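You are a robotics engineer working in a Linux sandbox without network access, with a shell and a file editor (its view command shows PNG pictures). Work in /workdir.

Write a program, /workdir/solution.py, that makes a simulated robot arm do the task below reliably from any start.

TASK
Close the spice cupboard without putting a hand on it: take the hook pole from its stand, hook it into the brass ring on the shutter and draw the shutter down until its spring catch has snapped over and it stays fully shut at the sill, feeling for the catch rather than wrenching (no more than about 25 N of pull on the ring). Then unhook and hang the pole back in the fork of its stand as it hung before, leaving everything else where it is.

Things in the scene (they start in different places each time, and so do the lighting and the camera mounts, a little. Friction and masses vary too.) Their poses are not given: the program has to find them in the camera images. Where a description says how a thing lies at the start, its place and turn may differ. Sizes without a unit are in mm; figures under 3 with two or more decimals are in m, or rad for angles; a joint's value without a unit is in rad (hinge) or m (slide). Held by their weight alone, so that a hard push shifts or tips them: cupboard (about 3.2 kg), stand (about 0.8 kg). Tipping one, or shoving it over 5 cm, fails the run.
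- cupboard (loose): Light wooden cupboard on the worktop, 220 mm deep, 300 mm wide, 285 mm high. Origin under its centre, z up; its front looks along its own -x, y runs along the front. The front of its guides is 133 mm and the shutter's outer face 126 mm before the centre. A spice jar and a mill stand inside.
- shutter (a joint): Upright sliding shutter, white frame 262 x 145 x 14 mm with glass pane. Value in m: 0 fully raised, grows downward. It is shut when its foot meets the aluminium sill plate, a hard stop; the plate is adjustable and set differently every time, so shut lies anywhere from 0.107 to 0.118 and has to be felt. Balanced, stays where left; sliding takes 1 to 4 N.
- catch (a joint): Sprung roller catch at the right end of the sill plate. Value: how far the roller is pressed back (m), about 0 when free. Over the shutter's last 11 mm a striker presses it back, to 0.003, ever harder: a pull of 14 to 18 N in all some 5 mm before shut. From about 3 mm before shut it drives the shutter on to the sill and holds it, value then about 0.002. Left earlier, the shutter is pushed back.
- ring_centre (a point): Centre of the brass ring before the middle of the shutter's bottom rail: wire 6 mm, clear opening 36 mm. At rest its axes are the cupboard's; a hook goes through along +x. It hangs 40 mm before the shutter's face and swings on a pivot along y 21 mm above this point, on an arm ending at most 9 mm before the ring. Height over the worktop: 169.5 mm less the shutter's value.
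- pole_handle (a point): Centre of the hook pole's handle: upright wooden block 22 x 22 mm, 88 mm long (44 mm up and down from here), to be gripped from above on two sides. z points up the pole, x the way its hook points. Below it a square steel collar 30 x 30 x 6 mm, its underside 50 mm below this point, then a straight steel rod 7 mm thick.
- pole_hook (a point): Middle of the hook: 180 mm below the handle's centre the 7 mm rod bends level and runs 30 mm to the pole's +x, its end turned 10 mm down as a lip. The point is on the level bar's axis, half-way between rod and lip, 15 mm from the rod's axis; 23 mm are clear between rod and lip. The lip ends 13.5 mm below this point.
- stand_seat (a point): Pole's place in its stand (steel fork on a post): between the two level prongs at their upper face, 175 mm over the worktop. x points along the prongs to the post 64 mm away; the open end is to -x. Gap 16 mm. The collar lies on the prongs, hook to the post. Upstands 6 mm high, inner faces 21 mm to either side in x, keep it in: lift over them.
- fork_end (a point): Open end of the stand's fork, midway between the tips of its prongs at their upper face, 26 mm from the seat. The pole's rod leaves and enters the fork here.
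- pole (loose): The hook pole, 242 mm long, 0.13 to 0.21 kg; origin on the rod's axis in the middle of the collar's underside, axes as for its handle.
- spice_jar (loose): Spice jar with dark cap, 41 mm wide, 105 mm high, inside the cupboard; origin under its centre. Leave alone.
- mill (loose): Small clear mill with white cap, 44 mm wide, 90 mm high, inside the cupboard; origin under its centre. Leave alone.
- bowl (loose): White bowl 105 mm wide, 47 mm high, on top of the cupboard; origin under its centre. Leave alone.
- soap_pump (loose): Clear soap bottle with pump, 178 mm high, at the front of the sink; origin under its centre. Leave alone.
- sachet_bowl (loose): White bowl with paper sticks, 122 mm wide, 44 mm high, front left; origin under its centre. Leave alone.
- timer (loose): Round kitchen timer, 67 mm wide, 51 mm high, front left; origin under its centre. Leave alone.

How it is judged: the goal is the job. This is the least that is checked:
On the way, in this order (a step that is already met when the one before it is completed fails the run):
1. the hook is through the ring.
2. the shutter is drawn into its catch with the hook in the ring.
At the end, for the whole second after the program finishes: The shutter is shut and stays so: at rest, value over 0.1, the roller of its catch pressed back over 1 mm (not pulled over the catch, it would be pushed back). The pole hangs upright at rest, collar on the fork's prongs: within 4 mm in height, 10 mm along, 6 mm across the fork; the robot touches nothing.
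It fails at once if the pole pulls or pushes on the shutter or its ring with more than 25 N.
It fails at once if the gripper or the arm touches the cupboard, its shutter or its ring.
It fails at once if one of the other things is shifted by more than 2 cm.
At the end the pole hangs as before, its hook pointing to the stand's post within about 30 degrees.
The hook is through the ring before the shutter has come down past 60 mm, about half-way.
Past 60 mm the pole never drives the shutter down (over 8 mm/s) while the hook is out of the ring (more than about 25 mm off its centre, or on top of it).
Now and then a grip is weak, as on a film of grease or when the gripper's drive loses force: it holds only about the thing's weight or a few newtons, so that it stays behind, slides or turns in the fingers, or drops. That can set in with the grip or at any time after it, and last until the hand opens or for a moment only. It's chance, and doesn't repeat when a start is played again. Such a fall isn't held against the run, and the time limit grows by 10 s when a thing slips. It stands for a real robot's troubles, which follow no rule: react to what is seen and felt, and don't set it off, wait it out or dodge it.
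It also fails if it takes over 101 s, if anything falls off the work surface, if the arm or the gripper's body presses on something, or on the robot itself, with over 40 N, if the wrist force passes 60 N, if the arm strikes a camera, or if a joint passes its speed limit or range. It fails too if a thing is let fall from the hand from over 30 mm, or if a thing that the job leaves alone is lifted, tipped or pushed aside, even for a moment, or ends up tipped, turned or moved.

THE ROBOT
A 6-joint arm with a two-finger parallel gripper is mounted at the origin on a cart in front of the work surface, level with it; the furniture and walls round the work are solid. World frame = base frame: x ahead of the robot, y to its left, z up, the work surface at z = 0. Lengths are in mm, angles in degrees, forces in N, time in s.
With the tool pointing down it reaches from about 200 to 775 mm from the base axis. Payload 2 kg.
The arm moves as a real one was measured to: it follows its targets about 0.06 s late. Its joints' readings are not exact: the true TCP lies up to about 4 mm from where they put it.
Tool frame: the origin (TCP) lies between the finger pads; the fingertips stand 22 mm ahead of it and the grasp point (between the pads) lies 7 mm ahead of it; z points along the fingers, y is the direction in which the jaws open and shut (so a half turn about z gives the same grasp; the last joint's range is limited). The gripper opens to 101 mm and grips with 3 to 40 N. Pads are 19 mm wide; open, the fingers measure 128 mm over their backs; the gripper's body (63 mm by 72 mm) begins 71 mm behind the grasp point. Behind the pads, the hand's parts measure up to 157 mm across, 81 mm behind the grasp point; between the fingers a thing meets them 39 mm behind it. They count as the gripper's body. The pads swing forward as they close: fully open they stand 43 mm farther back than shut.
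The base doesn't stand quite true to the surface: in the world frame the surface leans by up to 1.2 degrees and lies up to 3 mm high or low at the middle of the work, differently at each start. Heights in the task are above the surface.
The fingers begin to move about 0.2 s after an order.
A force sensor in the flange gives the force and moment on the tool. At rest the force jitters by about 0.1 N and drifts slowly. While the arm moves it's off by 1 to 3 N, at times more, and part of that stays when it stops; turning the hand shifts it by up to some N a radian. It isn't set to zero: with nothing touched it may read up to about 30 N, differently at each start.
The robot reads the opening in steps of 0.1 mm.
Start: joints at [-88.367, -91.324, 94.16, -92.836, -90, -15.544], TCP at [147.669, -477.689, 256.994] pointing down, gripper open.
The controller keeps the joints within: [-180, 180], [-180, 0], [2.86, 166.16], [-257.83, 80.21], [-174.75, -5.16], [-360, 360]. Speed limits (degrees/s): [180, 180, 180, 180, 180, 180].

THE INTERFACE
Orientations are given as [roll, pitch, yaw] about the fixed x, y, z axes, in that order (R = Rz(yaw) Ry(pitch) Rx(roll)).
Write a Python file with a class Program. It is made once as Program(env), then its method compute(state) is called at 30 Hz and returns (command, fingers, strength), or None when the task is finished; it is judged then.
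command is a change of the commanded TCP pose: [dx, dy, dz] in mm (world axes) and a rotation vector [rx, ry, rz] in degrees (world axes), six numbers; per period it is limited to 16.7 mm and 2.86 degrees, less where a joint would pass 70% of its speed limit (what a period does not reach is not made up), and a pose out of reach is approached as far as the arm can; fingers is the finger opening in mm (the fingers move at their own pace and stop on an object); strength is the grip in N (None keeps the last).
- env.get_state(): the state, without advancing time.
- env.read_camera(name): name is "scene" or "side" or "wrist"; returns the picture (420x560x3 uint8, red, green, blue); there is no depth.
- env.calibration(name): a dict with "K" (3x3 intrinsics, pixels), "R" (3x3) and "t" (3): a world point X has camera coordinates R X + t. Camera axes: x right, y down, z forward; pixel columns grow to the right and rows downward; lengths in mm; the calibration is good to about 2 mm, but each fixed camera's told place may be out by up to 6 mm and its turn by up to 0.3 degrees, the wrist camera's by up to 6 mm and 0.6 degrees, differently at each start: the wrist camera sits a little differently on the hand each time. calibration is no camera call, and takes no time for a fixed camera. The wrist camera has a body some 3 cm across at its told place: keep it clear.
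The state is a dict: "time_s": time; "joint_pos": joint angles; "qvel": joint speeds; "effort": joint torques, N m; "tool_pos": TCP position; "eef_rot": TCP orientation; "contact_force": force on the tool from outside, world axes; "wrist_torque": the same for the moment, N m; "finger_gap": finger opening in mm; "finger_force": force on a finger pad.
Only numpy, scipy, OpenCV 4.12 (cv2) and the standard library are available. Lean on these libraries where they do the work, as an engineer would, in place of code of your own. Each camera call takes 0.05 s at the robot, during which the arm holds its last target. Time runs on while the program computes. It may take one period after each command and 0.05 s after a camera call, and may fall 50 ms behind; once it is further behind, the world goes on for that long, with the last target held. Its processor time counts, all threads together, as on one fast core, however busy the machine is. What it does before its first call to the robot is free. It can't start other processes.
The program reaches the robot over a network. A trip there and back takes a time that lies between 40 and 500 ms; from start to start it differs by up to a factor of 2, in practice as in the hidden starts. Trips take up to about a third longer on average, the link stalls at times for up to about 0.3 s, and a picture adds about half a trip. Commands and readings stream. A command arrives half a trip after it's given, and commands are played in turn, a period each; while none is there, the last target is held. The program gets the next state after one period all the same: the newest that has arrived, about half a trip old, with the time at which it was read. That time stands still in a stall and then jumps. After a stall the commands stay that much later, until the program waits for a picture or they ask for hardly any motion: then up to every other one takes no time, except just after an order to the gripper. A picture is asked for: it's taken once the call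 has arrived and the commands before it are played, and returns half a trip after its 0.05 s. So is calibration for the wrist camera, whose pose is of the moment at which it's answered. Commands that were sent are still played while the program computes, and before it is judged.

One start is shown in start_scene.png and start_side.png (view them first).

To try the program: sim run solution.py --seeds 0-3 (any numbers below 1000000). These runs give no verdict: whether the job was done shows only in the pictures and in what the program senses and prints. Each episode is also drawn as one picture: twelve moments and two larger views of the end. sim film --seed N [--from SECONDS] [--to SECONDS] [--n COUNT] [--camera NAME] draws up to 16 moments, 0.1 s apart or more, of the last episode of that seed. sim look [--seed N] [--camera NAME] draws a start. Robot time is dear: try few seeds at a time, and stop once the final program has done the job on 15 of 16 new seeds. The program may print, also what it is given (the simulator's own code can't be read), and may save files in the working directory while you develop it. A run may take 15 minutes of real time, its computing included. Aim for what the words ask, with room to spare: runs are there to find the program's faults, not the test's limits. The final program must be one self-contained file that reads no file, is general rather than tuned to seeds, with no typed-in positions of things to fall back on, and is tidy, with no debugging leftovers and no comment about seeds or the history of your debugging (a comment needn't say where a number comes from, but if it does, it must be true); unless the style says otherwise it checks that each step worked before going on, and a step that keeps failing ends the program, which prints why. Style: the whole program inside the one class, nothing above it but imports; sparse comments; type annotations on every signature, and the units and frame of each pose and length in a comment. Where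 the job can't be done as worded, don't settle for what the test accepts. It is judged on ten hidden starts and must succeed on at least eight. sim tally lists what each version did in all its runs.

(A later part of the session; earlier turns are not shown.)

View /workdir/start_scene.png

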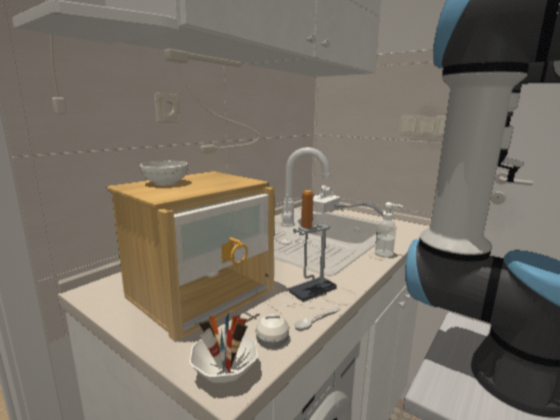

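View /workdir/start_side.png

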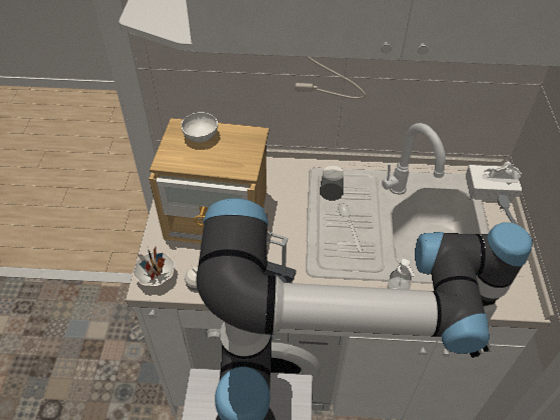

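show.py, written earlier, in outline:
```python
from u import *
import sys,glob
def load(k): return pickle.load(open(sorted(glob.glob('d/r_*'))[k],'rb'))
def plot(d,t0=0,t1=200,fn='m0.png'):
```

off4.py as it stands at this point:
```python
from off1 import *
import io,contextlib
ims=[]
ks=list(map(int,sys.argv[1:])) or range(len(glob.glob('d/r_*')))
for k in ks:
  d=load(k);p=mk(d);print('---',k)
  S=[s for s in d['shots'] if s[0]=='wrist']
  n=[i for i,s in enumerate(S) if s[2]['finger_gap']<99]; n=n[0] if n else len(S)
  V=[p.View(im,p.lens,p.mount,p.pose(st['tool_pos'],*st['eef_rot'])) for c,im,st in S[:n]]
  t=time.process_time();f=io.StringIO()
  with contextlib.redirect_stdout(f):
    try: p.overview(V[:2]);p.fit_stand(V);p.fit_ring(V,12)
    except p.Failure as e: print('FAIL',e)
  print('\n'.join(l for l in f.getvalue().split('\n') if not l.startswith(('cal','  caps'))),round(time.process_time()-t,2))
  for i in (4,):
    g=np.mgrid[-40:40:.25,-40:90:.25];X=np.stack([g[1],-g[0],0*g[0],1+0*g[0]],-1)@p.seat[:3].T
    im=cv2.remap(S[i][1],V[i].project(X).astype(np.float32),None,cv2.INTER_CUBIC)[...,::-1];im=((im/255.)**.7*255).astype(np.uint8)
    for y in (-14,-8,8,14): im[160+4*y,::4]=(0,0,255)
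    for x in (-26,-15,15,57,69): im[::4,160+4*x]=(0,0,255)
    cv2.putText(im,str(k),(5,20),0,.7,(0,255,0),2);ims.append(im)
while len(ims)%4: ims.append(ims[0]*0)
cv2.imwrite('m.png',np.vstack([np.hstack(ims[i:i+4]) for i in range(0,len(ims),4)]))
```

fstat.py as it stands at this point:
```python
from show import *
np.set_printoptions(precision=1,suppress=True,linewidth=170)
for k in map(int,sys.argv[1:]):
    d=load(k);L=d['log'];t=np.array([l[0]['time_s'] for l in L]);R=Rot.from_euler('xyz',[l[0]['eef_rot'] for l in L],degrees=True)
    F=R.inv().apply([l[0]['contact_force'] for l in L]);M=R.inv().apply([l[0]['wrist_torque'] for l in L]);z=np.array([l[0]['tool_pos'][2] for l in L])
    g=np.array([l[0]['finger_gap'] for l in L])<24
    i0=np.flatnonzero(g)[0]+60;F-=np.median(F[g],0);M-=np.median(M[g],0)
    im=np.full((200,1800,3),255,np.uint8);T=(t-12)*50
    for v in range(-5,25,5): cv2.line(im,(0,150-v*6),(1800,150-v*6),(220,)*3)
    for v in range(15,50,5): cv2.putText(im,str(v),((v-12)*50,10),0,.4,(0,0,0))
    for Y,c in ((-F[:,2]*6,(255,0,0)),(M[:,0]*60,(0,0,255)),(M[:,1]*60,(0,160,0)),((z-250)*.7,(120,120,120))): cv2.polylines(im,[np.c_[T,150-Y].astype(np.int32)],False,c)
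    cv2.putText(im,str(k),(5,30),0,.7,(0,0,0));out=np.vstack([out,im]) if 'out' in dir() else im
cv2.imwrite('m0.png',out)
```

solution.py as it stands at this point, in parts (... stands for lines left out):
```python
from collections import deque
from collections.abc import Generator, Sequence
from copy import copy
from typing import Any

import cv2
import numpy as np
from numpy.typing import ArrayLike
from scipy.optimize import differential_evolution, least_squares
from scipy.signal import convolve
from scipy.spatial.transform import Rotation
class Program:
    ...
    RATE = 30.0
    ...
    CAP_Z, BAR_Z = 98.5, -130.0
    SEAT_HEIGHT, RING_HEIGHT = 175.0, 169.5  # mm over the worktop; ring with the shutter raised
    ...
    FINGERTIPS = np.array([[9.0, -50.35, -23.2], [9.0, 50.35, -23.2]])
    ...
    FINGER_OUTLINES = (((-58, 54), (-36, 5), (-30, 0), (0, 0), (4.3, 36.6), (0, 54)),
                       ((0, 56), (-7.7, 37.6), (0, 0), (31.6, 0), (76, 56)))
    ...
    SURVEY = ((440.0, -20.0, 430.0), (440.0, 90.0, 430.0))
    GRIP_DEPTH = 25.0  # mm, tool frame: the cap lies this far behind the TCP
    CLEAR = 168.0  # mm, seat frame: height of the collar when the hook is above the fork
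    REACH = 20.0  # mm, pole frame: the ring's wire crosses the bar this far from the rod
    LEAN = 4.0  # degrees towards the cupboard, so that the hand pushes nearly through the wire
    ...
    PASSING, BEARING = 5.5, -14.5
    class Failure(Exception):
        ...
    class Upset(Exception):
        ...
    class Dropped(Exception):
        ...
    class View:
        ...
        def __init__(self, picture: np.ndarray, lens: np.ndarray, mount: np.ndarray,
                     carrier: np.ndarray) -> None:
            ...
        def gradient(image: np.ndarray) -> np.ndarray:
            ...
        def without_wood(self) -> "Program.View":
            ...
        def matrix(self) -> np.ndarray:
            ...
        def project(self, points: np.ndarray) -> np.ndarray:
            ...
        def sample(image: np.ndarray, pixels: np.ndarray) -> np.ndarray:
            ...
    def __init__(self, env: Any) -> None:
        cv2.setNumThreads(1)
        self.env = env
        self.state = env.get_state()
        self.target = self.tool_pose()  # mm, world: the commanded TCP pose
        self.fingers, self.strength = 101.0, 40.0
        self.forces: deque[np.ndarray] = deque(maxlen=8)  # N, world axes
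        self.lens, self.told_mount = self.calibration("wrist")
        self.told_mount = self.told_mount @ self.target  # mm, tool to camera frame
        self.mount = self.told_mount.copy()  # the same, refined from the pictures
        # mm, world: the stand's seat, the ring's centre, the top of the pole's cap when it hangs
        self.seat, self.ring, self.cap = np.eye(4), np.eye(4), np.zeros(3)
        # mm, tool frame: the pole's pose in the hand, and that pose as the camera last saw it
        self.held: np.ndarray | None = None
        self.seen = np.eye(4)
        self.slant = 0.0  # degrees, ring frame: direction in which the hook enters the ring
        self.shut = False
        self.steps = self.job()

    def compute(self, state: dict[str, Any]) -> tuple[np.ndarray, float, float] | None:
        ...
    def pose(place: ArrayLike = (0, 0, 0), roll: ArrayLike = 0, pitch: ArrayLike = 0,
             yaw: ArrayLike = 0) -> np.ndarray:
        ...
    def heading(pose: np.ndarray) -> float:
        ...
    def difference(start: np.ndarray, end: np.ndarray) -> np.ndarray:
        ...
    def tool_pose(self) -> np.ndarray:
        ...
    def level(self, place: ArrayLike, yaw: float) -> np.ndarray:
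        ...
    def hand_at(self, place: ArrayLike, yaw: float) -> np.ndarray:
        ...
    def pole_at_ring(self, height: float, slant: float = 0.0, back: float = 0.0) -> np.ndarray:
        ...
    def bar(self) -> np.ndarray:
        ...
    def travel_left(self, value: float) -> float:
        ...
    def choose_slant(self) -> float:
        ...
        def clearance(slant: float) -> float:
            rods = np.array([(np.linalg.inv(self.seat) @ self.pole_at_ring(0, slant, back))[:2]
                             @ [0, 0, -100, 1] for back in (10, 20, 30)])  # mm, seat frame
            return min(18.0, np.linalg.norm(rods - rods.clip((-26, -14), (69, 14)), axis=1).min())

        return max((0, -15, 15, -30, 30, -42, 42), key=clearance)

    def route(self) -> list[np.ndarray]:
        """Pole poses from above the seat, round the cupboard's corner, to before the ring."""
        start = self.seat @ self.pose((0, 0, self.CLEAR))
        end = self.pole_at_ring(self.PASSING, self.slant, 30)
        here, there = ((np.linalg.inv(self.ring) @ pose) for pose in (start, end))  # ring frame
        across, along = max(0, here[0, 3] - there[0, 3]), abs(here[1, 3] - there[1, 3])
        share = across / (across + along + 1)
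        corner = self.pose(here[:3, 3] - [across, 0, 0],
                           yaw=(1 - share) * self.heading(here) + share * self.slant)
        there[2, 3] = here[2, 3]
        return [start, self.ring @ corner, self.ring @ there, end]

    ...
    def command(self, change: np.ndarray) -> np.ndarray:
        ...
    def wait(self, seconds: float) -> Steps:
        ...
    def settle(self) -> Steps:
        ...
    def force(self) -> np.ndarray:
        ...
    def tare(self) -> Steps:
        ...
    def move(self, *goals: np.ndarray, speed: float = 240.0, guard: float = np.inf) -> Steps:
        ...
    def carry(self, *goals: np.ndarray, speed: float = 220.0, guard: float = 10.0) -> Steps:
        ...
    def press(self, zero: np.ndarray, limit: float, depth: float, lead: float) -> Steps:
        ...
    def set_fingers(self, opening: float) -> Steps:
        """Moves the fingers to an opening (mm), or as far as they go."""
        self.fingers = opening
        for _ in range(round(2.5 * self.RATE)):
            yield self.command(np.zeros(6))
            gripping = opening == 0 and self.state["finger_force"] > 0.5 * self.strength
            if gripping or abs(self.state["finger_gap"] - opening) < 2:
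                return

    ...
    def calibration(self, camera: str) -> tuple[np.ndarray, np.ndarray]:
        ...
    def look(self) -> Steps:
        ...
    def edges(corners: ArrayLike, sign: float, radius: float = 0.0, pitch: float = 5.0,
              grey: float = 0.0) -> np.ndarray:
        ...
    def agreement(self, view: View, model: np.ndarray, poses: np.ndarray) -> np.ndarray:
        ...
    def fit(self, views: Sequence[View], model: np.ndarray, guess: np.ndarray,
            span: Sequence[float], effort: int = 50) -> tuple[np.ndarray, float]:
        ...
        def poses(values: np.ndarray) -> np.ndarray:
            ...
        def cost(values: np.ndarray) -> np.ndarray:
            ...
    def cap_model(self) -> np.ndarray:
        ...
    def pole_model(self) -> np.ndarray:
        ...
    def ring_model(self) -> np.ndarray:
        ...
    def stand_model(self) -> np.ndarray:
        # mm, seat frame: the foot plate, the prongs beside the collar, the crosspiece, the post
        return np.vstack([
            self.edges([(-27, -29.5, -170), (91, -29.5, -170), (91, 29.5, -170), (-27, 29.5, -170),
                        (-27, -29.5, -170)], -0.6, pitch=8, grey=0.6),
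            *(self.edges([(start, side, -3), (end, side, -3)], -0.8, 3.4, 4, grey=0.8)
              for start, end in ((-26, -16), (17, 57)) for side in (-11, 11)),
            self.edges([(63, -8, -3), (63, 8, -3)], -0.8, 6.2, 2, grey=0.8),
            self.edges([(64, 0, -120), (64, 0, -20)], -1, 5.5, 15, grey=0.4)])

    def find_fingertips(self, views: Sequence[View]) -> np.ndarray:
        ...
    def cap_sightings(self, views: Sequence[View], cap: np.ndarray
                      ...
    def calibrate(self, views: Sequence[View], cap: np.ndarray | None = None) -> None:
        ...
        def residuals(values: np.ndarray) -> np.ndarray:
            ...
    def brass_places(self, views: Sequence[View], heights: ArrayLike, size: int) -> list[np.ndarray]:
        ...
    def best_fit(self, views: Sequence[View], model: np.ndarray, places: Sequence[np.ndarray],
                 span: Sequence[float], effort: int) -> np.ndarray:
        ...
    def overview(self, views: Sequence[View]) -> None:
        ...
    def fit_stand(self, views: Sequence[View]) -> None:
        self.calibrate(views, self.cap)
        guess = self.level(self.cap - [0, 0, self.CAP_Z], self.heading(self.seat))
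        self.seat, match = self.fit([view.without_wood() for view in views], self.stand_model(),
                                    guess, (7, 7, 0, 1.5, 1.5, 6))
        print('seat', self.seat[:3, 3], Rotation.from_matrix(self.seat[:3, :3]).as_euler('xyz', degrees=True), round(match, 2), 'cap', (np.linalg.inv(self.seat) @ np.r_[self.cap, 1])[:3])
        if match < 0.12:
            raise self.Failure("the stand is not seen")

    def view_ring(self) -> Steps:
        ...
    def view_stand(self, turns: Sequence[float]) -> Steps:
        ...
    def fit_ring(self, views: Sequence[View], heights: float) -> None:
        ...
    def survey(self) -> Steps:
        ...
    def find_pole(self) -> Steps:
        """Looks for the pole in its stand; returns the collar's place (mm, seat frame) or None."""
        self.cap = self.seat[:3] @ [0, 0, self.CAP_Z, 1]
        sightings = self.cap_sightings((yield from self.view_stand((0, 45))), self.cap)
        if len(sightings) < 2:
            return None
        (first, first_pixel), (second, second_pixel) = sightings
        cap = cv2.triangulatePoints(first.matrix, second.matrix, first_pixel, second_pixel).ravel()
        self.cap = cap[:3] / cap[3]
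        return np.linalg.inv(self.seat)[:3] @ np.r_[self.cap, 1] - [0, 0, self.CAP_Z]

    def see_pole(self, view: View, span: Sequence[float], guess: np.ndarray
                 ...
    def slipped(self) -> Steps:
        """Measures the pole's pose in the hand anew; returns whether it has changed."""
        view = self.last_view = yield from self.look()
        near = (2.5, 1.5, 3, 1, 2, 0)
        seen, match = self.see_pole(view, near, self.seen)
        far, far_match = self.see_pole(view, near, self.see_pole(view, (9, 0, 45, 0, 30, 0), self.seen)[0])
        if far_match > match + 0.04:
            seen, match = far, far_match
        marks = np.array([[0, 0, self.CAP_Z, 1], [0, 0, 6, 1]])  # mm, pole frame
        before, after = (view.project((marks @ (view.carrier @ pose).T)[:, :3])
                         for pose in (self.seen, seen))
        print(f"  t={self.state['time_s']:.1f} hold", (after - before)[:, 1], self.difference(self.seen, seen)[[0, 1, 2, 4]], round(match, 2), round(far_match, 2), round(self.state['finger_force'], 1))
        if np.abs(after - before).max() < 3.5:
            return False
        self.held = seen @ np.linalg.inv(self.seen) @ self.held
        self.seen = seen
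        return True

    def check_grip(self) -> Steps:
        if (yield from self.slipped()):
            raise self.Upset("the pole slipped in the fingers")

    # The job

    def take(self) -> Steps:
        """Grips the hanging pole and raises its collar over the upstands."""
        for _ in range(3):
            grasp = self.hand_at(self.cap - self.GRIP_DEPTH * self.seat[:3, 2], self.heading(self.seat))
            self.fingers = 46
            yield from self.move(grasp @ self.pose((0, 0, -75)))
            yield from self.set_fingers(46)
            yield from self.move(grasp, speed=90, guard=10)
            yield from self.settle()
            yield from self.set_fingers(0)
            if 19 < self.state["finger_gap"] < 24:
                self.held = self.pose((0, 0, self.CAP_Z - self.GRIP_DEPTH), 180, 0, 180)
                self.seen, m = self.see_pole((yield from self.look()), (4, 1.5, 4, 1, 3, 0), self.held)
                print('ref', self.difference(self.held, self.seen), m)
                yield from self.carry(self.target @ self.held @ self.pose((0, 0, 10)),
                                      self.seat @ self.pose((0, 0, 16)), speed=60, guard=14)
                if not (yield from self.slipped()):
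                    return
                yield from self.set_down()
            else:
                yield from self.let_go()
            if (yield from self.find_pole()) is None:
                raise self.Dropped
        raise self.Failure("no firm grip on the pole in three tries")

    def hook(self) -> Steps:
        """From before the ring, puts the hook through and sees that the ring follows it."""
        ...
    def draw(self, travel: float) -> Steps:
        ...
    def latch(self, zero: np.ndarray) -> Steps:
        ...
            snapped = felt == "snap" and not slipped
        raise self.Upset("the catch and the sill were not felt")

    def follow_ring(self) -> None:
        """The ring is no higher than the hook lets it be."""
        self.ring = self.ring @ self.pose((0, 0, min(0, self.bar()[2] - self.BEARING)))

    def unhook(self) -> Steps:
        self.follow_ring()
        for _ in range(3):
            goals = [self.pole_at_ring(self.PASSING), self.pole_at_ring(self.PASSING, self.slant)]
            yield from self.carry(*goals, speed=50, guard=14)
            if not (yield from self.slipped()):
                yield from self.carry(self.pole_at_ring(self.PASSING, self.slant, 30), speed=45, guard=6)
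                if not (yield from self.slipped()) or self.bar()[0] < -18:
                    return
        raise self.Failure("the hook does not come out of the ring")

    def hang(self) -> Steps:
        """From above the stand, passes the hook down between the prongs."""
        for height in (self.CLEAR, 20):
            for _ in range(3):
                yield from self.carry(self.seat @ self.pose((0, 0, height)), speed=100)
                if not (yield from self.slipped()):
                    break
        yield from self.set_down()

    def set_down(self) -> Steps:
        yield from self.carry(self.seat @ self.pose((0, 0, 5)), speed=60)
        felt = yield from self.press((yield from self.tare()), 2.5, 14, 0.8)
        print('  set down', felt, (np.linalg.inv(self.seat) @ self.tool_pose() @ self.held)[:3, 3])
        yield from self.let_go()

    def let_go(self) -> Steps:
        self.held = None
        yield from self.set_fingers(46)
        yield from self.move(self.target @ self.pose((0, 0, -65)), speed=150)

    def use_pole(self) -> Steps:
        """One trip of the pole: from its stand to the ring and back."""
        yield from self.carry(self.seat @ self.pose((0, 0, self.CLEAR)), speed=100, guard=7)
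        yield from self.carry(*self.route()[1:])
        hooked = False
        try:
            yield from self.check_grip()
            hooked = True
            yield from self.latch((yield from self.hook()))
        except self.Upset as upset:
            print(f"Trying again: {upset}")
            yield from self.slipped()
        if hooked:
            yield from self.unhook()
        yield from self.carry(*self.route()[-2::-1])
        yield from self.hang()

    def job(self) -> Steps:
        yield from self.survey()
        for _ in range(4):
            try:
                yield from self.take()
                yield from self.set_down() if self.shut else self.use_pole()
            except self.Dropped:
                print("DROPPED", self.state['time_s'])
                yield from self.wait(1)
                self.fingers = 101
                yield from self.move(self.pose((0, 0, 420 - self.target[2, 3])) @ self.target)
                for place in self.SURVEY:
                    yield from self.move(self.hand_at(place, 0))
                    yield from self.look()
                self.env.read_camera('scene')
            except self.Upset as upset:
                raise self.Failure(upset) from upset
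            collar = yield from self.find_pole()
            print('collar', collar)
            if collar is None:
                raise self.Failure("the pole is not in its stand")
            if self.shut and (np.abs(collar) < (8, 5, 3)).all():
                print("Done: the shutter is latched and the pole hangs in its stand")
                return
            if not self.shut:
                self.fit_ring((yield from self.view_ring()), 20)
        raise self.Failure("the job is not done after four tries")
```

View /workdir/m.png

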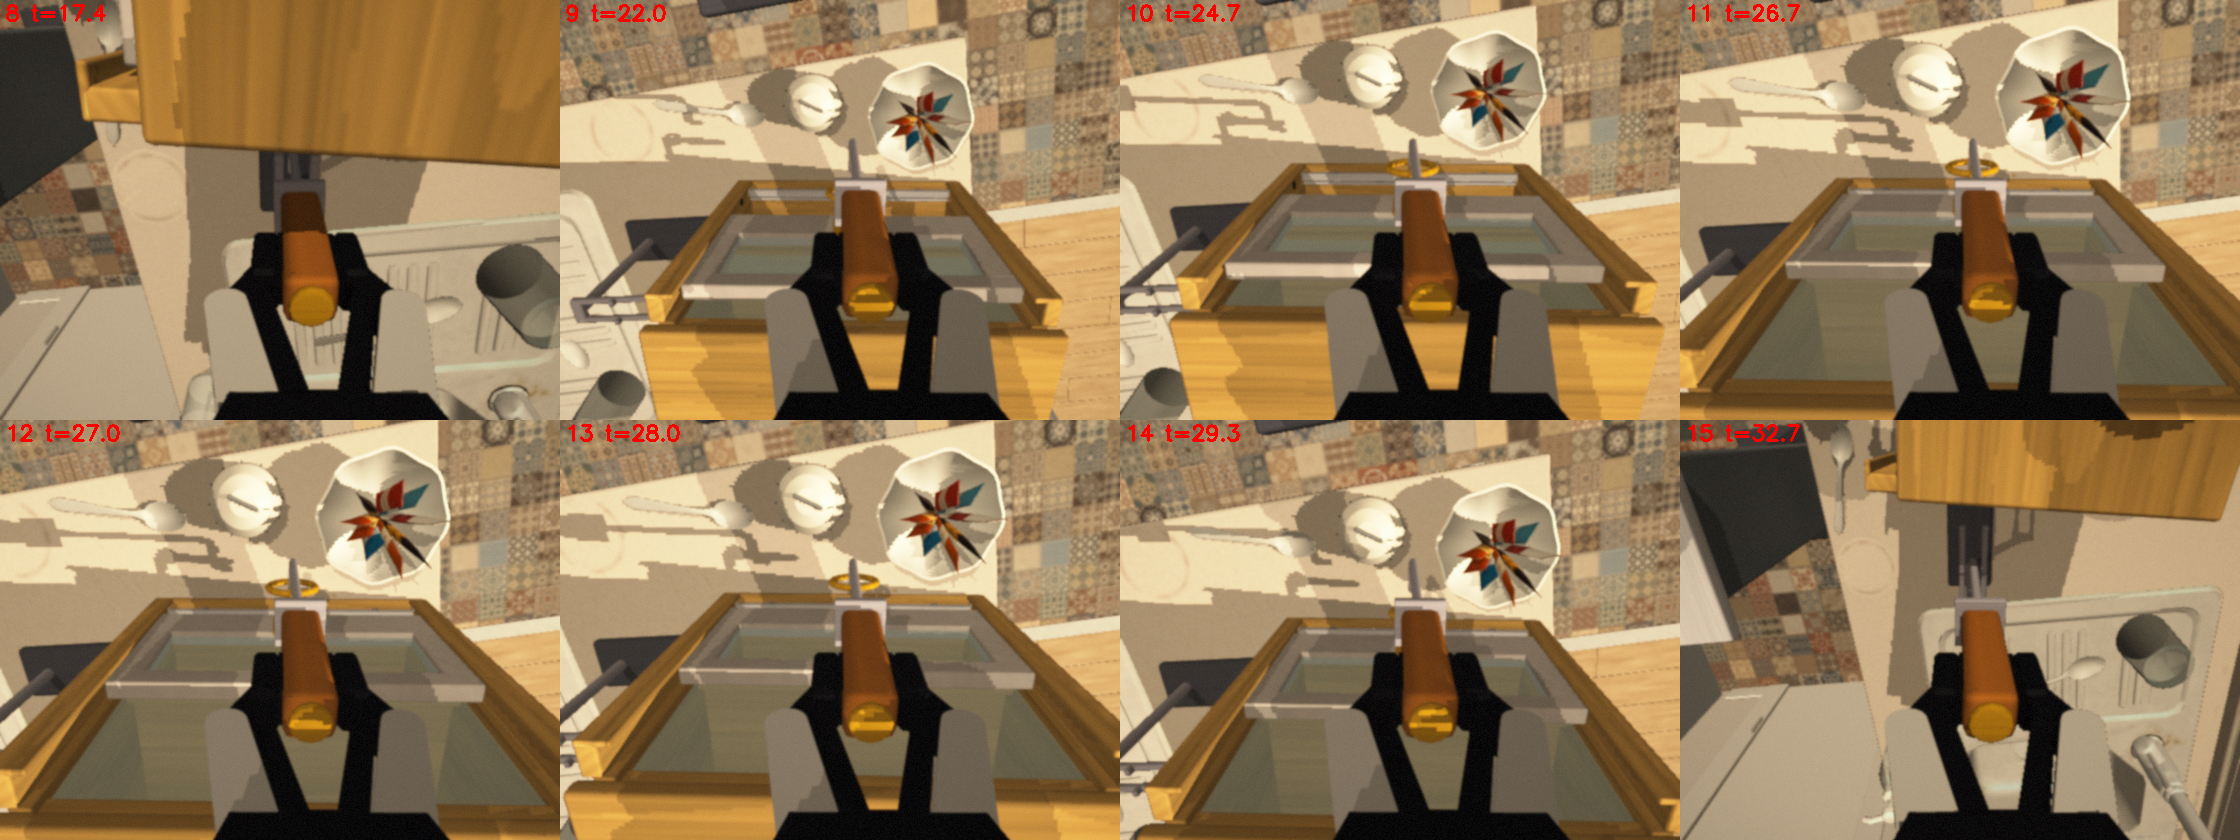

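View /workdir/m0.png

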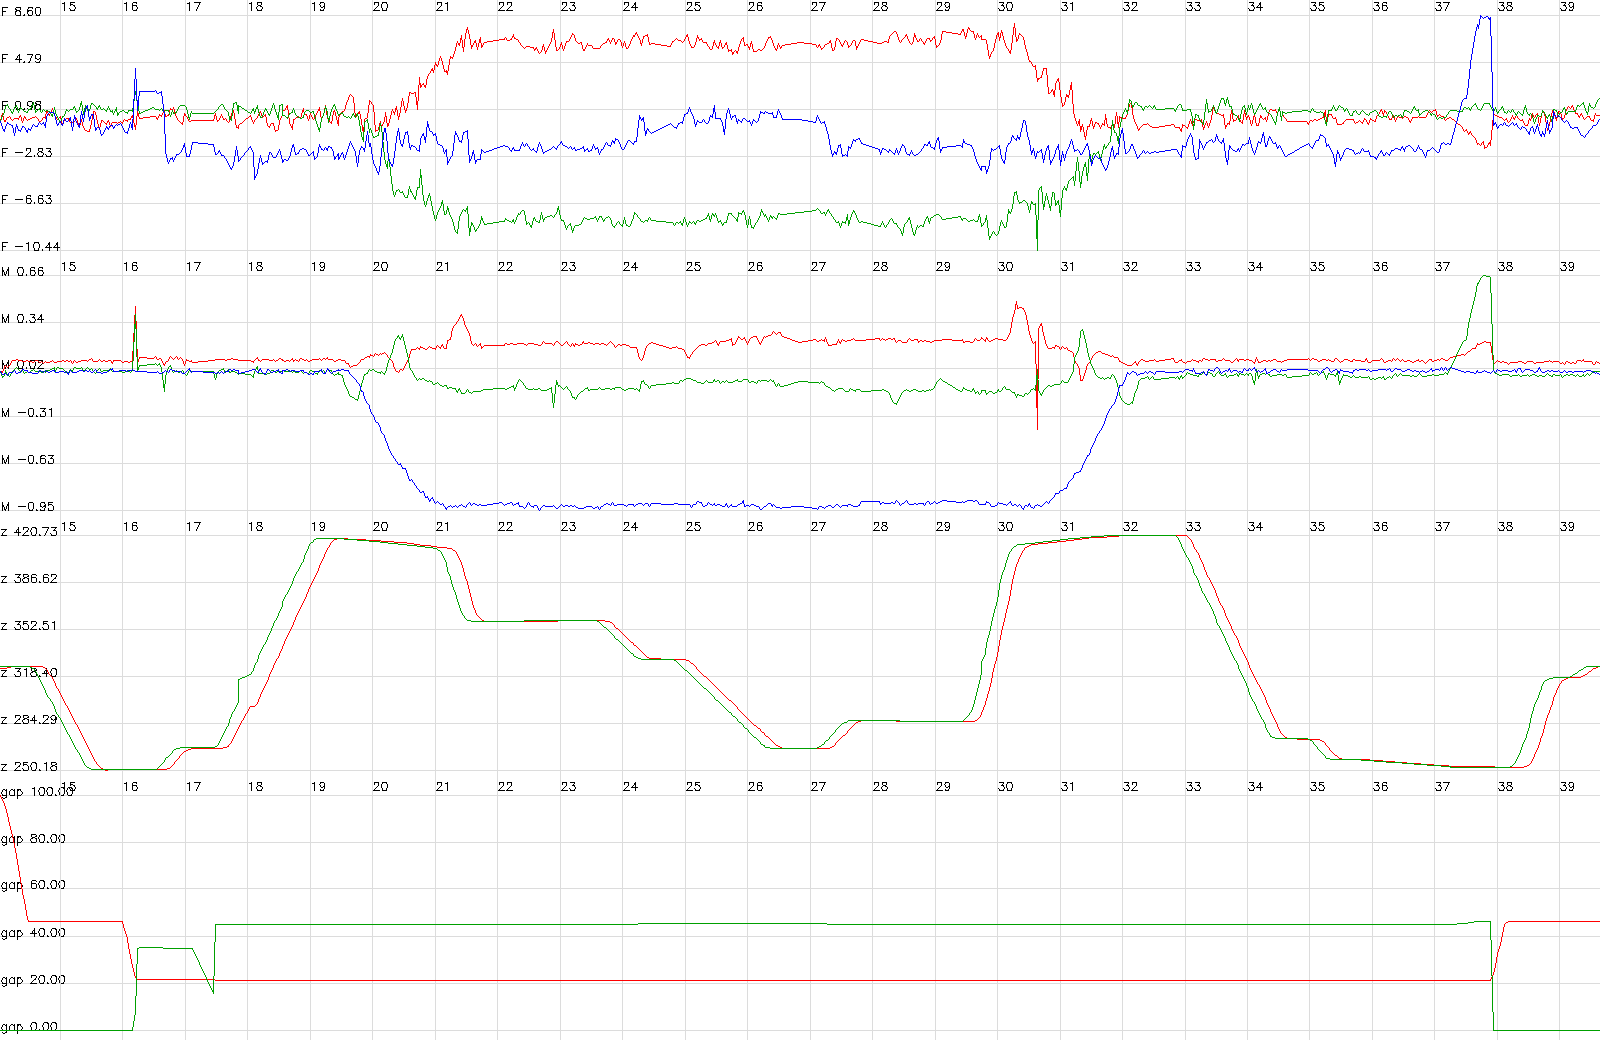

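```bash
cd /workdir; python3 -c "
from show import *
d=load(8)
print([(round(l[0]['time_s'],1),round(l[0]['finger_force'],1),round(l[0]['finger_gap'],1),round(l[0]['tool_pos'][2])) for l in d['log'] if 13.5<l[0]['time_s']<21][::5])
"
python3 - <<'E'
s=open('solution.py').read()
s=s.replace("""            self.edges([(63, -8, -3), (63, 8, -3)], -0.8, 6.2, 2, grey=0.8),
""","""            self.edges([(69, -13, -1), (69, 13, -1)], -0.8, pitch=2, grey=0.8),
            *(self.edges([(-26, side + 2, -2), (-26, side - 2, -2)], -0.8, pitch=1, grey=0.8)
              for side in (-11, 11)),
""")
open('solution.py','w').write(s)
E
python3 off4.py | grep seat
```

```text
[(13.5, 0.0, 46.0, 271), (13.7, 0.0, 46.0, 257), (13.8, 0.0, 46.0, 248), (14.0, 0.0, 46.0, 247), (14.2, 0.0, 45.5, 247), (14.3, 0.0, 28.3, 247), (14.7, 10.5, 21.8, 247), (14.9, 10.2, 21.8, 247), (15.1, 10.2, 21.8, 252), (15.2, 10.2, 21.8, 259), (15.7, 9.4, 21.8, 263), (15.9, 9.4, 21.8, 263), (16.1, 9.3, 21.8, 265), (16.2, 9.3, 21.6, 269), (16.4, 9.4, 21.6, 269), (16.6, 9.4, 21.6, 269), (16.7, 9.6, 21.6, 269), (16.9, 9.9, 21.6, 268), (17.0, 10.0, 21.6, 268), (17.2, 10.2, 21.6, 267), (17.4, 10.4, 21.6, 267), (17.6, 10.6, 21.6, 266), (17.7, 10.8, 21.6, 266), (17.9, 10.7, 21.6, 265), (18.1, 10.4, 21.6, 265), (18.2, 0.0, 41.6, 265), (18.4, 0.0, 46.0, 265), (18.5, 0.0, 46.0, 265), (18.7, 0.0, 46.0, 272), (18.9, 0.0, 46.0, 293), (19.1, 0.0, 46.0, 314), (19.2, 0.0, 46.0, 329), (19.4, 0.0, 46.0, 330), (19.6, 0.0, 46.0, 329), (19.7, 0.0, 46.0, 324), (20.2, 0.0, 46.0, 322), (20.3, 0.0, 46.0, 322), (20.5, 0.0, 46.0, 323), (20.7, 0.0, 46.0, 326), (20.8, 0.0, 46.0, 332)]
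seat [471.32 -23.29 176.69] [ -0.15  -0.41 -98.01] 0.46 cap [ 0.79  0.55 98.5 ]
seat [481.76  42.22 176.96] [   0.11   -0.76 -104.43] 0.35 cap [ 1.95 -0.19 98.48]
seat [542.22  -6.41 176.82] [  0.77  -1.42 -96.46] 0.43 cap [-1.33 -2.25 98.6 ]
seat [428.25 -64.04 171.77] [   0.07    0.12 -104.29] 0.28 cap [ 0.98 -2.33 98.51]
seat [481.54  42.62 177.16] [   0.16   -0.8  -104.24] 0.35 cap [ 2.28  0.1  98.48]
seat [541.66  -6.14 176.95] [  0.93  -1.41 -96.35] 0.37 cap [-1.22 -1.5  98.6 ]
seat [478.92  -8.84 173.27] [  -0.3    -0.94 -101.25] 0.42 cap [-2.28 -0.37 98.55]
seat [444.17   5.13 177.19] [ -1.15  -1.02 -98.02] 0.39 cap [-2.28 -2.31 98.53]
seat [508.92   3.36 173.93] [   1.14   -1.12 -104.3 ] 0.39 cap [ 0.3  -1.97 98.57]
seat [536.06 -18.65 175.08] [   0.51   -0.2  -100.91] 0.29 cap [ 0.83 -1.67 98.52]
seat [508.79  -9.53 174.9 ] [  -0.79   -1.34 -103.32] 0.44 cap [-1.2  -1.16 98.55]
seat [478.77  -8.9  173.44] [  -0.26   -0.96 -101.04] 0.41 cap [-2.42 -0.23 98.55]
seat [534.94 -21.59 175.48] [   0.75    0.7  -100.51] 0.29 cap [-3.83 -0.91 98.48]
seat [444.18   5.33 177.36] [ -1.08  -1.06 -97.81] 0.38 cap [-2.1  -2.23 98.53]
seat [540.95  -6.43 176.83] [  1.    -1.25 -96.3 ] 0.36 cap [-1.82 -0.8  98.59]
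```

```bash
cd /workdir; python3 - <<'E'
s=open('solution.py').read()
def sub(a,b,new):
    global s
    i=s.index(a);j=s.index(b,i) if b else len(s);s=s[:i]+new+s[j:]
sub("    def route(","    # Motion",'''    def route(self, goal: np.ndarray) -> list[np.ndarray]:
        """Poses that take the held pole over the fork and round the cupboard's corner to goal."""
        to_ring = np.linalg.inv(self.ring)
        here, there = to_ring @ self.target @ self.held, to_ring @ goal  # ring frame
        here[2, 3] = there[2, 3] = (to_ring @ self.seat)[2, 3] + self.CLEAR
        front, rear = sorted((here, there), key=itemgetter((0, 3)))
        across, along = np.abs(front[:2, 3] - rear[:2, 3])
        share = across / (across + along + 1)
        corner = self.pose(rear[:3, 3] - [across, 0, 0],
                           yaw=(1 - share) * self.heading(rear) + share * self.heading(front))
        return [self.ring @ here, self.ring @ corner, self.ring @ there, goal]

''')
s=s.replace("from typing import Any","from operator import itemgetter\nfrom typing import Any")
s=s.replace("""guess, (7, 7, 0, 1.5, 1.5, 6))
""","""guess, (4, 6, 0, 1.4, 1.4, 6))
        # The fork's ends are faint, so the place where the pole hangs counts as well
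        along = np.linalg.inv(self.seat)[0] @ np.r_[self.cap, 1]
        self.seat = self.seat @ self.pose((along / 2, 0, 0))
""")
s=s.replace("""        self.seen = np.eye(4)
""","""        self.seen = np.eye(4)
        self.slid = 0.0  # px: how far the handle has moved in the picture during this grip
""")
s=s.replace("""        if np.abs(after - before).max() < 3.5:
            return False
""","""        shift = np.abs(after - before).max()
        if shift < 3.5:
            return False
        self.slid += shift
""")
sub("    def check_grip(","    # The job",'''    def check_grip(self) -> Steps:
        yield from self.slipped()
        if self.slid > 8:
            raise self.Upset("the pole slipped in the fingers")
        if self.state["finger_force"] < 0.45 * self.strength:
            raise self.Upset("the grip is weak")

''')
sub("    def take(","    def hook(",'''    def take(self) -> Steps:
        """Grips the hanging pole by its handle."""
        grasp = self.hand_at(self.cap - self.GRIP_DEPTH * self.seat[:3, 2], self.heading(self.seat))
        self.fingers = 46
        yield from self.move(grasp @ self.pose((0, 0, -75)))
        yield from self.set_fingers(46)
        yield from self.move(grasp, speed=90, guard=10)
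        yield from self.settle()
        yield from self.set_fingers(0)
        if not 19 < self.state["finger_gap"] < 24:
            raise self.Upset("the fingers did not close on the handle")
        if self.state["finger_force"] < 0.45 * self.strength:
            raise self.Upset("the grip is weak")
        self.held = self.pose((0, 0, self.CAP_Z - self.GRIP_DEPTH), 180, 0, 180)
        self.seen, m = self.see_pole((yield from self.look()), (4, 1.5, 4, 1, 3, 0), self.held)
        print('ref', self.difference(self.held, self.seen), m)
        self.slid = 0.0
        yield from self.carry(self.target @ self.held @ self.pose((0, 0, 10)),
                              self.seat @ self.pose((0, 0, 16)), speed=60, guard=14)
        yield from self.check_grip()

''')
s=s.replace("""        for _ in range(round(2.5 * self.RATE)):
            yield self.command(np.zeros(6))
            gripping""","""        for _ in range(round(1.6 * self.RATE)):
            yield self.command(np.zeros(6))
            gripping""")
sub("    def unhook(",None,'''    def unhook(self) -> Steps:
        self.follow_ring()
        for _ in range(3):
            try:
                if self.bar()[0] > -12:
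                    yield from self.carry(self.pole_at_ring(self.PASSING),
                                          self.pole_at_ring(self.PASSING, self.slant),
                                          speed=50, guard=14)
                    if self.slid and (yield from self.slipped()):
                        continue
                yield from self.carry(self.pole_at_ring(self.PASSING, self.slant, 30),
                                      speed=45, guard=6)
            except self.Upset as upset:
                print(f"While unhooking, {upset}")
            yield from self.slipped()
            if self.bar()[0] < -17:
                return
        raise self.Failure("the hook does not come out of the ring")

    def bring_back(self) -> Steps:
        """Takes the pole to its stand and passes the hook down between the prongs."""
        for _ in range(4):
            try:
                yield from self.carry(*self.route(self.seat @ self.pose((0, 0, self.CLEAR))))
                if not (yield from self.slipped()):
                    yield from self.carry(self.seat @ self.pose((0, 0, 20)), speed=100, guard=7)
                    return
            except self.Upset as upset:
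                print(f"On the way back, {upset}")
                yield from self.slipped()
        raise self.Failure("the pole cannot be brought back to its stand")

    def set_down(self) -> Steps:
        """Lowers the collar until it is felt on the prongs."""
        yield from self.slipped()
        yield from self.carry(self.seat @ self.pose((0, 0, 12)),
                              self.seat @ self.pose((0, 0, 7 if self.slid > 8 else 3.5)),
                              speed=60, guard=np.inf)
        felt = yield from self.press((yield from self.tare()), 2.5, 14, 0.8)
        print('  set down', felt, (np.linalg.inv(self.seat) @ self.tool_pose() @ self.held)[:3, 3])

    def let_go(self) -> Steps:
        self.held = None
        yield from self.set_fingers(46)
        yield from self.move(self.target @ self.pose((0, 0, -65)), speed=150)

    def trip(self) -> Steps:
        """Takes the pole, shuts the shutter if it is still open, and hangs the pole back."""
        lifted = hooked = False
        try:
            yield from self.take()
            if not self.shut:
                yield from self.carry(self.seat @ self.pose((0, 0, self.CLEAR)), speed=100, guard=7)
                lifted = True
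                yield from self.carry(*self.route(self.pole_at_ring(self.PASSING, self.slant, 30)))
                yield from self.check_grip()
                hooked = True
                yield from self.latch((yield from self.hook()))
        except self.Upset as upset:
            print(f"Trying again: {upset}")
            if hooked:
                yield from self.slipped()
        if hooked:
            yield from self.unhook()
        if lifted:
            yield from self.bring_back()
        if self.held is not None:
            yield from self.set_down()
        yield from self.let_go()
        return hooked

    def job(self) -> Steps:
        yield from self.survey()
        for _ in range(5):
            try:
                hooked = yield from self.trip()
            except self.Dropped:
                print("DROPPED", self.state['time_s'])
                hooked = True
                yield from self.wait(1)
                yield from self.move(self.pose((0, 0, 420 - self.target[2, 3])) @ self.target)
                self.fingers = 101
                for place in self.SURVEY:
                    yield from self.move(self.hand_at(place, 0))
                    yield from self.look()
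                self.env.read_camera('scene')
            if hooked and not self.shut:
                self.fit_ring((yield from self.view_ring()), 20)
            collar = yield from self.find_pole()
            print('collar', collar)
            if collar is None:
                raise self.Failure("the pole is not in its stand")
            if self.shut and (np.abs(collar) < (8, 5, 3)).all():
                print("Done: the shutter is latched and the pole hangs in its stand")
                return
        raise self.Failure("the job is not done after five tries")
''')
s=s.replace("""        sightings = self.cap_sightings((yield from self.view_stand((0, 45))), self.cap)""","""        turns = (0, 40) if self.shut else (40, 0)
        sightings = self.cap_sightings((yield from self.view_stand(turns)), self.cap)""")
open('solution.py','w').write(s)
E
cat > ev.py <<'E'
from show import *
for k in map(int,sys.argv[1:]):
    L=load(k)['log'];out=[];last=0;tg=0
    for st,T,f in L:
        v=st['finger_force']
        if abs(v-last)>5: out.append(f"{st['time_s']:.1f}:{v:.0f}");last=v
    print(k,' '.join(out))
E
cat solution.py wrap.txt > dev.py; sim run dev.py --seeds 30-37 > o.txt; grep -v -e caps -e 'calibrate [02]' -e hold -e best -e rough -e printed -e drawn o.txt; python3 ev.py -8 -7 -6 -5 -4 -3 -2 -1;  python3 fstat.py -8 -7 -6 -5 -4 -3 -2 -1
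```

View /workdir/m0.png

```text
seed 30: ran (44.43 s, 1.08 s of it while the program computed)
  peaks (forces smoothed over 0.04 s; joint_speed as a share of its limit): {'wrist_N': 11.03, 'joint_speed': 0.44}
    calibrate 6 [   0.34    2.8     3.5     0.23   -0.36    0.01  418.2  -102.64  269.55] 0.66
    seat [ 419.79 -105.61  171.03] [  0.88  -1.18 -95.04] 0.35 cap [-0.79 -0.33 98.57]
    ring [464.84  63.61 135.19] 10.8 9.7 0.39 0.47 value 27.2 slant 0
    LAYOUT [ -72.49 -160.06   32.74]
    ref [-0.94 -0.57  1.33  0.54 -0.36  0.  ] 0.5462445616722107
      ring check [0.46 0.34] 0.39
      t=28.5 snap load 3.2 value 105.8
      t=29.4 stop load 6.4 value 108.6
      set down stop [-0.01 -0.04  0.35]
    collar [0.02 0.18 0.07]
    Done: the shutter is latched and the pole hangs in its stand
    /workdir/d/r_015_2858_640.pkl
seed 31: ran (47.21 s, 1.11 s of it while the program computed)
  peaks (forces smoothed over 0.04 s; joint_speed as a share of its limit): {'wrist_N': 11.2, 'joint_speed': 0.44}
    calibrate 6 [   3.1    -3.43   -0.33   -0.11    0.34    0.53  418.16 -100.14  271.04] 0.94
    seat [ 422.34 -100.83  172.54] [  1.01  -0.2  -98.86] 0.32 cap [ 0.32 -2.51 98.56]
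    ring [550.4   41.74 129.29] 8.8 8.6 0.43 0.45 value 39.0 slant 0
    LAYOUT [-147.27 -122.17   44.51]
    ref [ 0.31 -0.93 -0.33  0.58 -0.55  0.  ] 0.49596914649009705
      ring check [0.69 0.9 ] 0.4
      t=30.2 snap load 2.6 value 104.2
      t=31.4 stop load 6.5 value 107.0
      set down stop [-0.01  0.03  0.35]
    collar [ 0.36  0.4  -0.35]
    Done: the shutter is latched and the pole hangs in its stand
    /workdir/d/r_017_2864_147.pkl
seed 32: ran (48.01 s, 1.09 s of it while the program computed)
  peaks (forces smoothed over 0.04 s; joint_speed as a share of its limit): {'wrist_N': 11.22, 'joint_speed': 0.44}
    calibrate 5 [ -0.68  -0.28  -2.51  -0.06  -0.28   0.37 488.44 -22.21 273.49] 1.03
    seat [490.2  -24.47 174.98] [  0.84  -0.3  -95.89] 0.27 cap [-1.56 -0.54 98.54]
    ring [485.87 216.35 141.41] -10.1 -10.2 0.29 0.38 value 26.4 slant 0
    LAYOUT [  47.49 -236.36   31.91]
    ref [-1.44  0.19  1.5   0.1  -0.64  0.  ] 0.5276811718940735
      ring check [-0.31 -0.3 ] 0.39
      t=31.7 snap load 2.9 value 111.9
      t=32.7 stop load 6.2 value 114.4
      set down stop [ 0.01 -0.04  0.23]
    collar [ 0.17  0.73 -0.27]
    Done: the shutter is latched and the pole hangs in its stand
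    /workdir/d/r_018_2862_607.pkl
seed 33: ran (45.8 s, 1.07 s of it while the program computed)
  peaks (forces smoothed over 0.04 s; joint_speed as a share of its limit): {'wrist_N': 11.64, 'joint_speed': 0.44}
    calibrate 7 [ -0.02  -5.7    0.1   -0.01  -0.16   0.43 444.66  -8.35 273.06] 0.76
    seat [445.46  -8.92 174.59] [ -1.17  -1.04 -98.87] 0.36 cap [ 1.35 -2.88 98.43]
    ring [508.47  67.92 138.43] 8.6 8.5 0.55 0.5 value 28.1 slant 0
    LAYOUT [-74.55 -67.07  33.56]
    ref [ 0.11 -0.27  0.7   0.44  0.24 -0.  ] 0.5462958216667175
      ring check [-0.43  0.44] 0.43
      t=29.3 snap load 3.8 value 107.1
      t=30.6 stop load 6.7 value 109.8
      set down stop [0.02 0.03 0.29]
    collar [-0.24  0.12  0.34]
    Done: the shutter is latched and the pole hangs in its stand
    /workdir/d/r_016_2860_504.pkl
seed 34: ran (51.38 s, 1.16 s of it while the program computed)
  peaks (forces smoothed over 0.04 s; joint_speed as a share of its limit): {'wrist_N': 17.9, 'joint_speed': 0.44}
    calibrate 6 [ -3.52   3.15   1.06  -0.16   0.22   0.15 426.95 -63.32 270.6 ] 0.53
    seat [426.58 -63.62 172.1 ] [ -0.23  -0.19 -97.14] 0.31 cap [-0.02 -0.06 98.5 ]
    ring [494.85 172.6  143.39] 3.7 3.1 0.32 0.37 value 22.3 slant 0
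    LAYOUT [ -80.96 -232.29   27.75]
    ref [-0.37 -0.19 -1.7   0.05 -1.29  0.  ] 0.5024898648262024
      ring check [ 1.47 -0.24] 0.38
      t=33.2 snap load 3.0 value 114.9
      t=34.4 stop load 17.4 value 107.9
      set down stop [ 0.02 -0.01  0.69]
    collar [1.01 0.14 0.5 ]
    Done: the shutter is latched and the pole hangs in its stand
    /workdir/d/r_022_2891_354.pkl
seed 35: ran (44.83 s, 1.07 s of it while the program computed)
  peaks (forces smoothed over 0.04 s; joint_speed as a share of its limit): {'wrist_N': 11.91, 'joint_speed': 0.44}
    calibrate 5 [  0.99   2.11   5.4   -0.1   -0.26  -0.2  449.33 -33.25 273.92] 0.72
    seat [452.14 -33.28 175.42] [  -0.23   -0.27 -103.26] 0.39 cap [ 1.08 -3.14 98.48]
    ring [518.96 126.74 131.4 ] -9.6 -11.6 0.39 0.44 value 37.6 slant 0
    LAYOUT [ -33.46 -170.39   43.09]
    ref [-1.44 -0.54  1.    0.49 -0.8   0.  ] 0.5237869024276733
      ring check [ 0.05 -0.12] 0.43
      t=29.3 snap load 2.9 value 110.7
      t=30.4 stop load 6.3 value 113.4
      set down stop [-0.01  0.02  0.25]
    collar [-0.04  0.23  0.44]
    Done: the shutter is latched and the pole hangs in its stand
    /workdir/d/r_021_2899_747.pkl
seed 36: ran (5.94 s, 0.13 s of it while the program computed)
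  peaks (forces smoothed over 0.04 s; joint_speed as a share of its limit): {'wrist_N': 1.1, 'joint_speed': 0.44}
    Stopped: the pole's cap is not seen from two places
    /workdir/d/r_019_2902_424.pkl
seed 37: ran (5.99 s, 0.12 s of it while the program computed)
  peaks (forces smoothed over 0.04 s; joint_speed as a share of its limit): {'wrist_N': 2.24, 'joint_speed': 0.44}
    Stopped: the pole's cap is not seen from two places
    /workdir/d/r_020_2905_763.pkl
8 run
-8 15.1:35 39.8:0
-7 15.5:35 41.1:0
-6 16.1:34 42.4:2
-5 16.1:23 16.1:35 43.1:13 43.2:0
-4 
-3 
-2 15.3:34 40.3:0
-1 16.7:35 46.6:0
Traceback (most recent call last):
  File "/workdir/fstat.py", line 7, in <module>
    i0=np.flatnonzero(g)[0]+60;F-=np.median(F[g],0);M-=np.median(M[g],0)
       ~~~~~~~~~~~~~~~~~^^^
IndexError: index 0 is out of bounds for axis 0 with size 0
```

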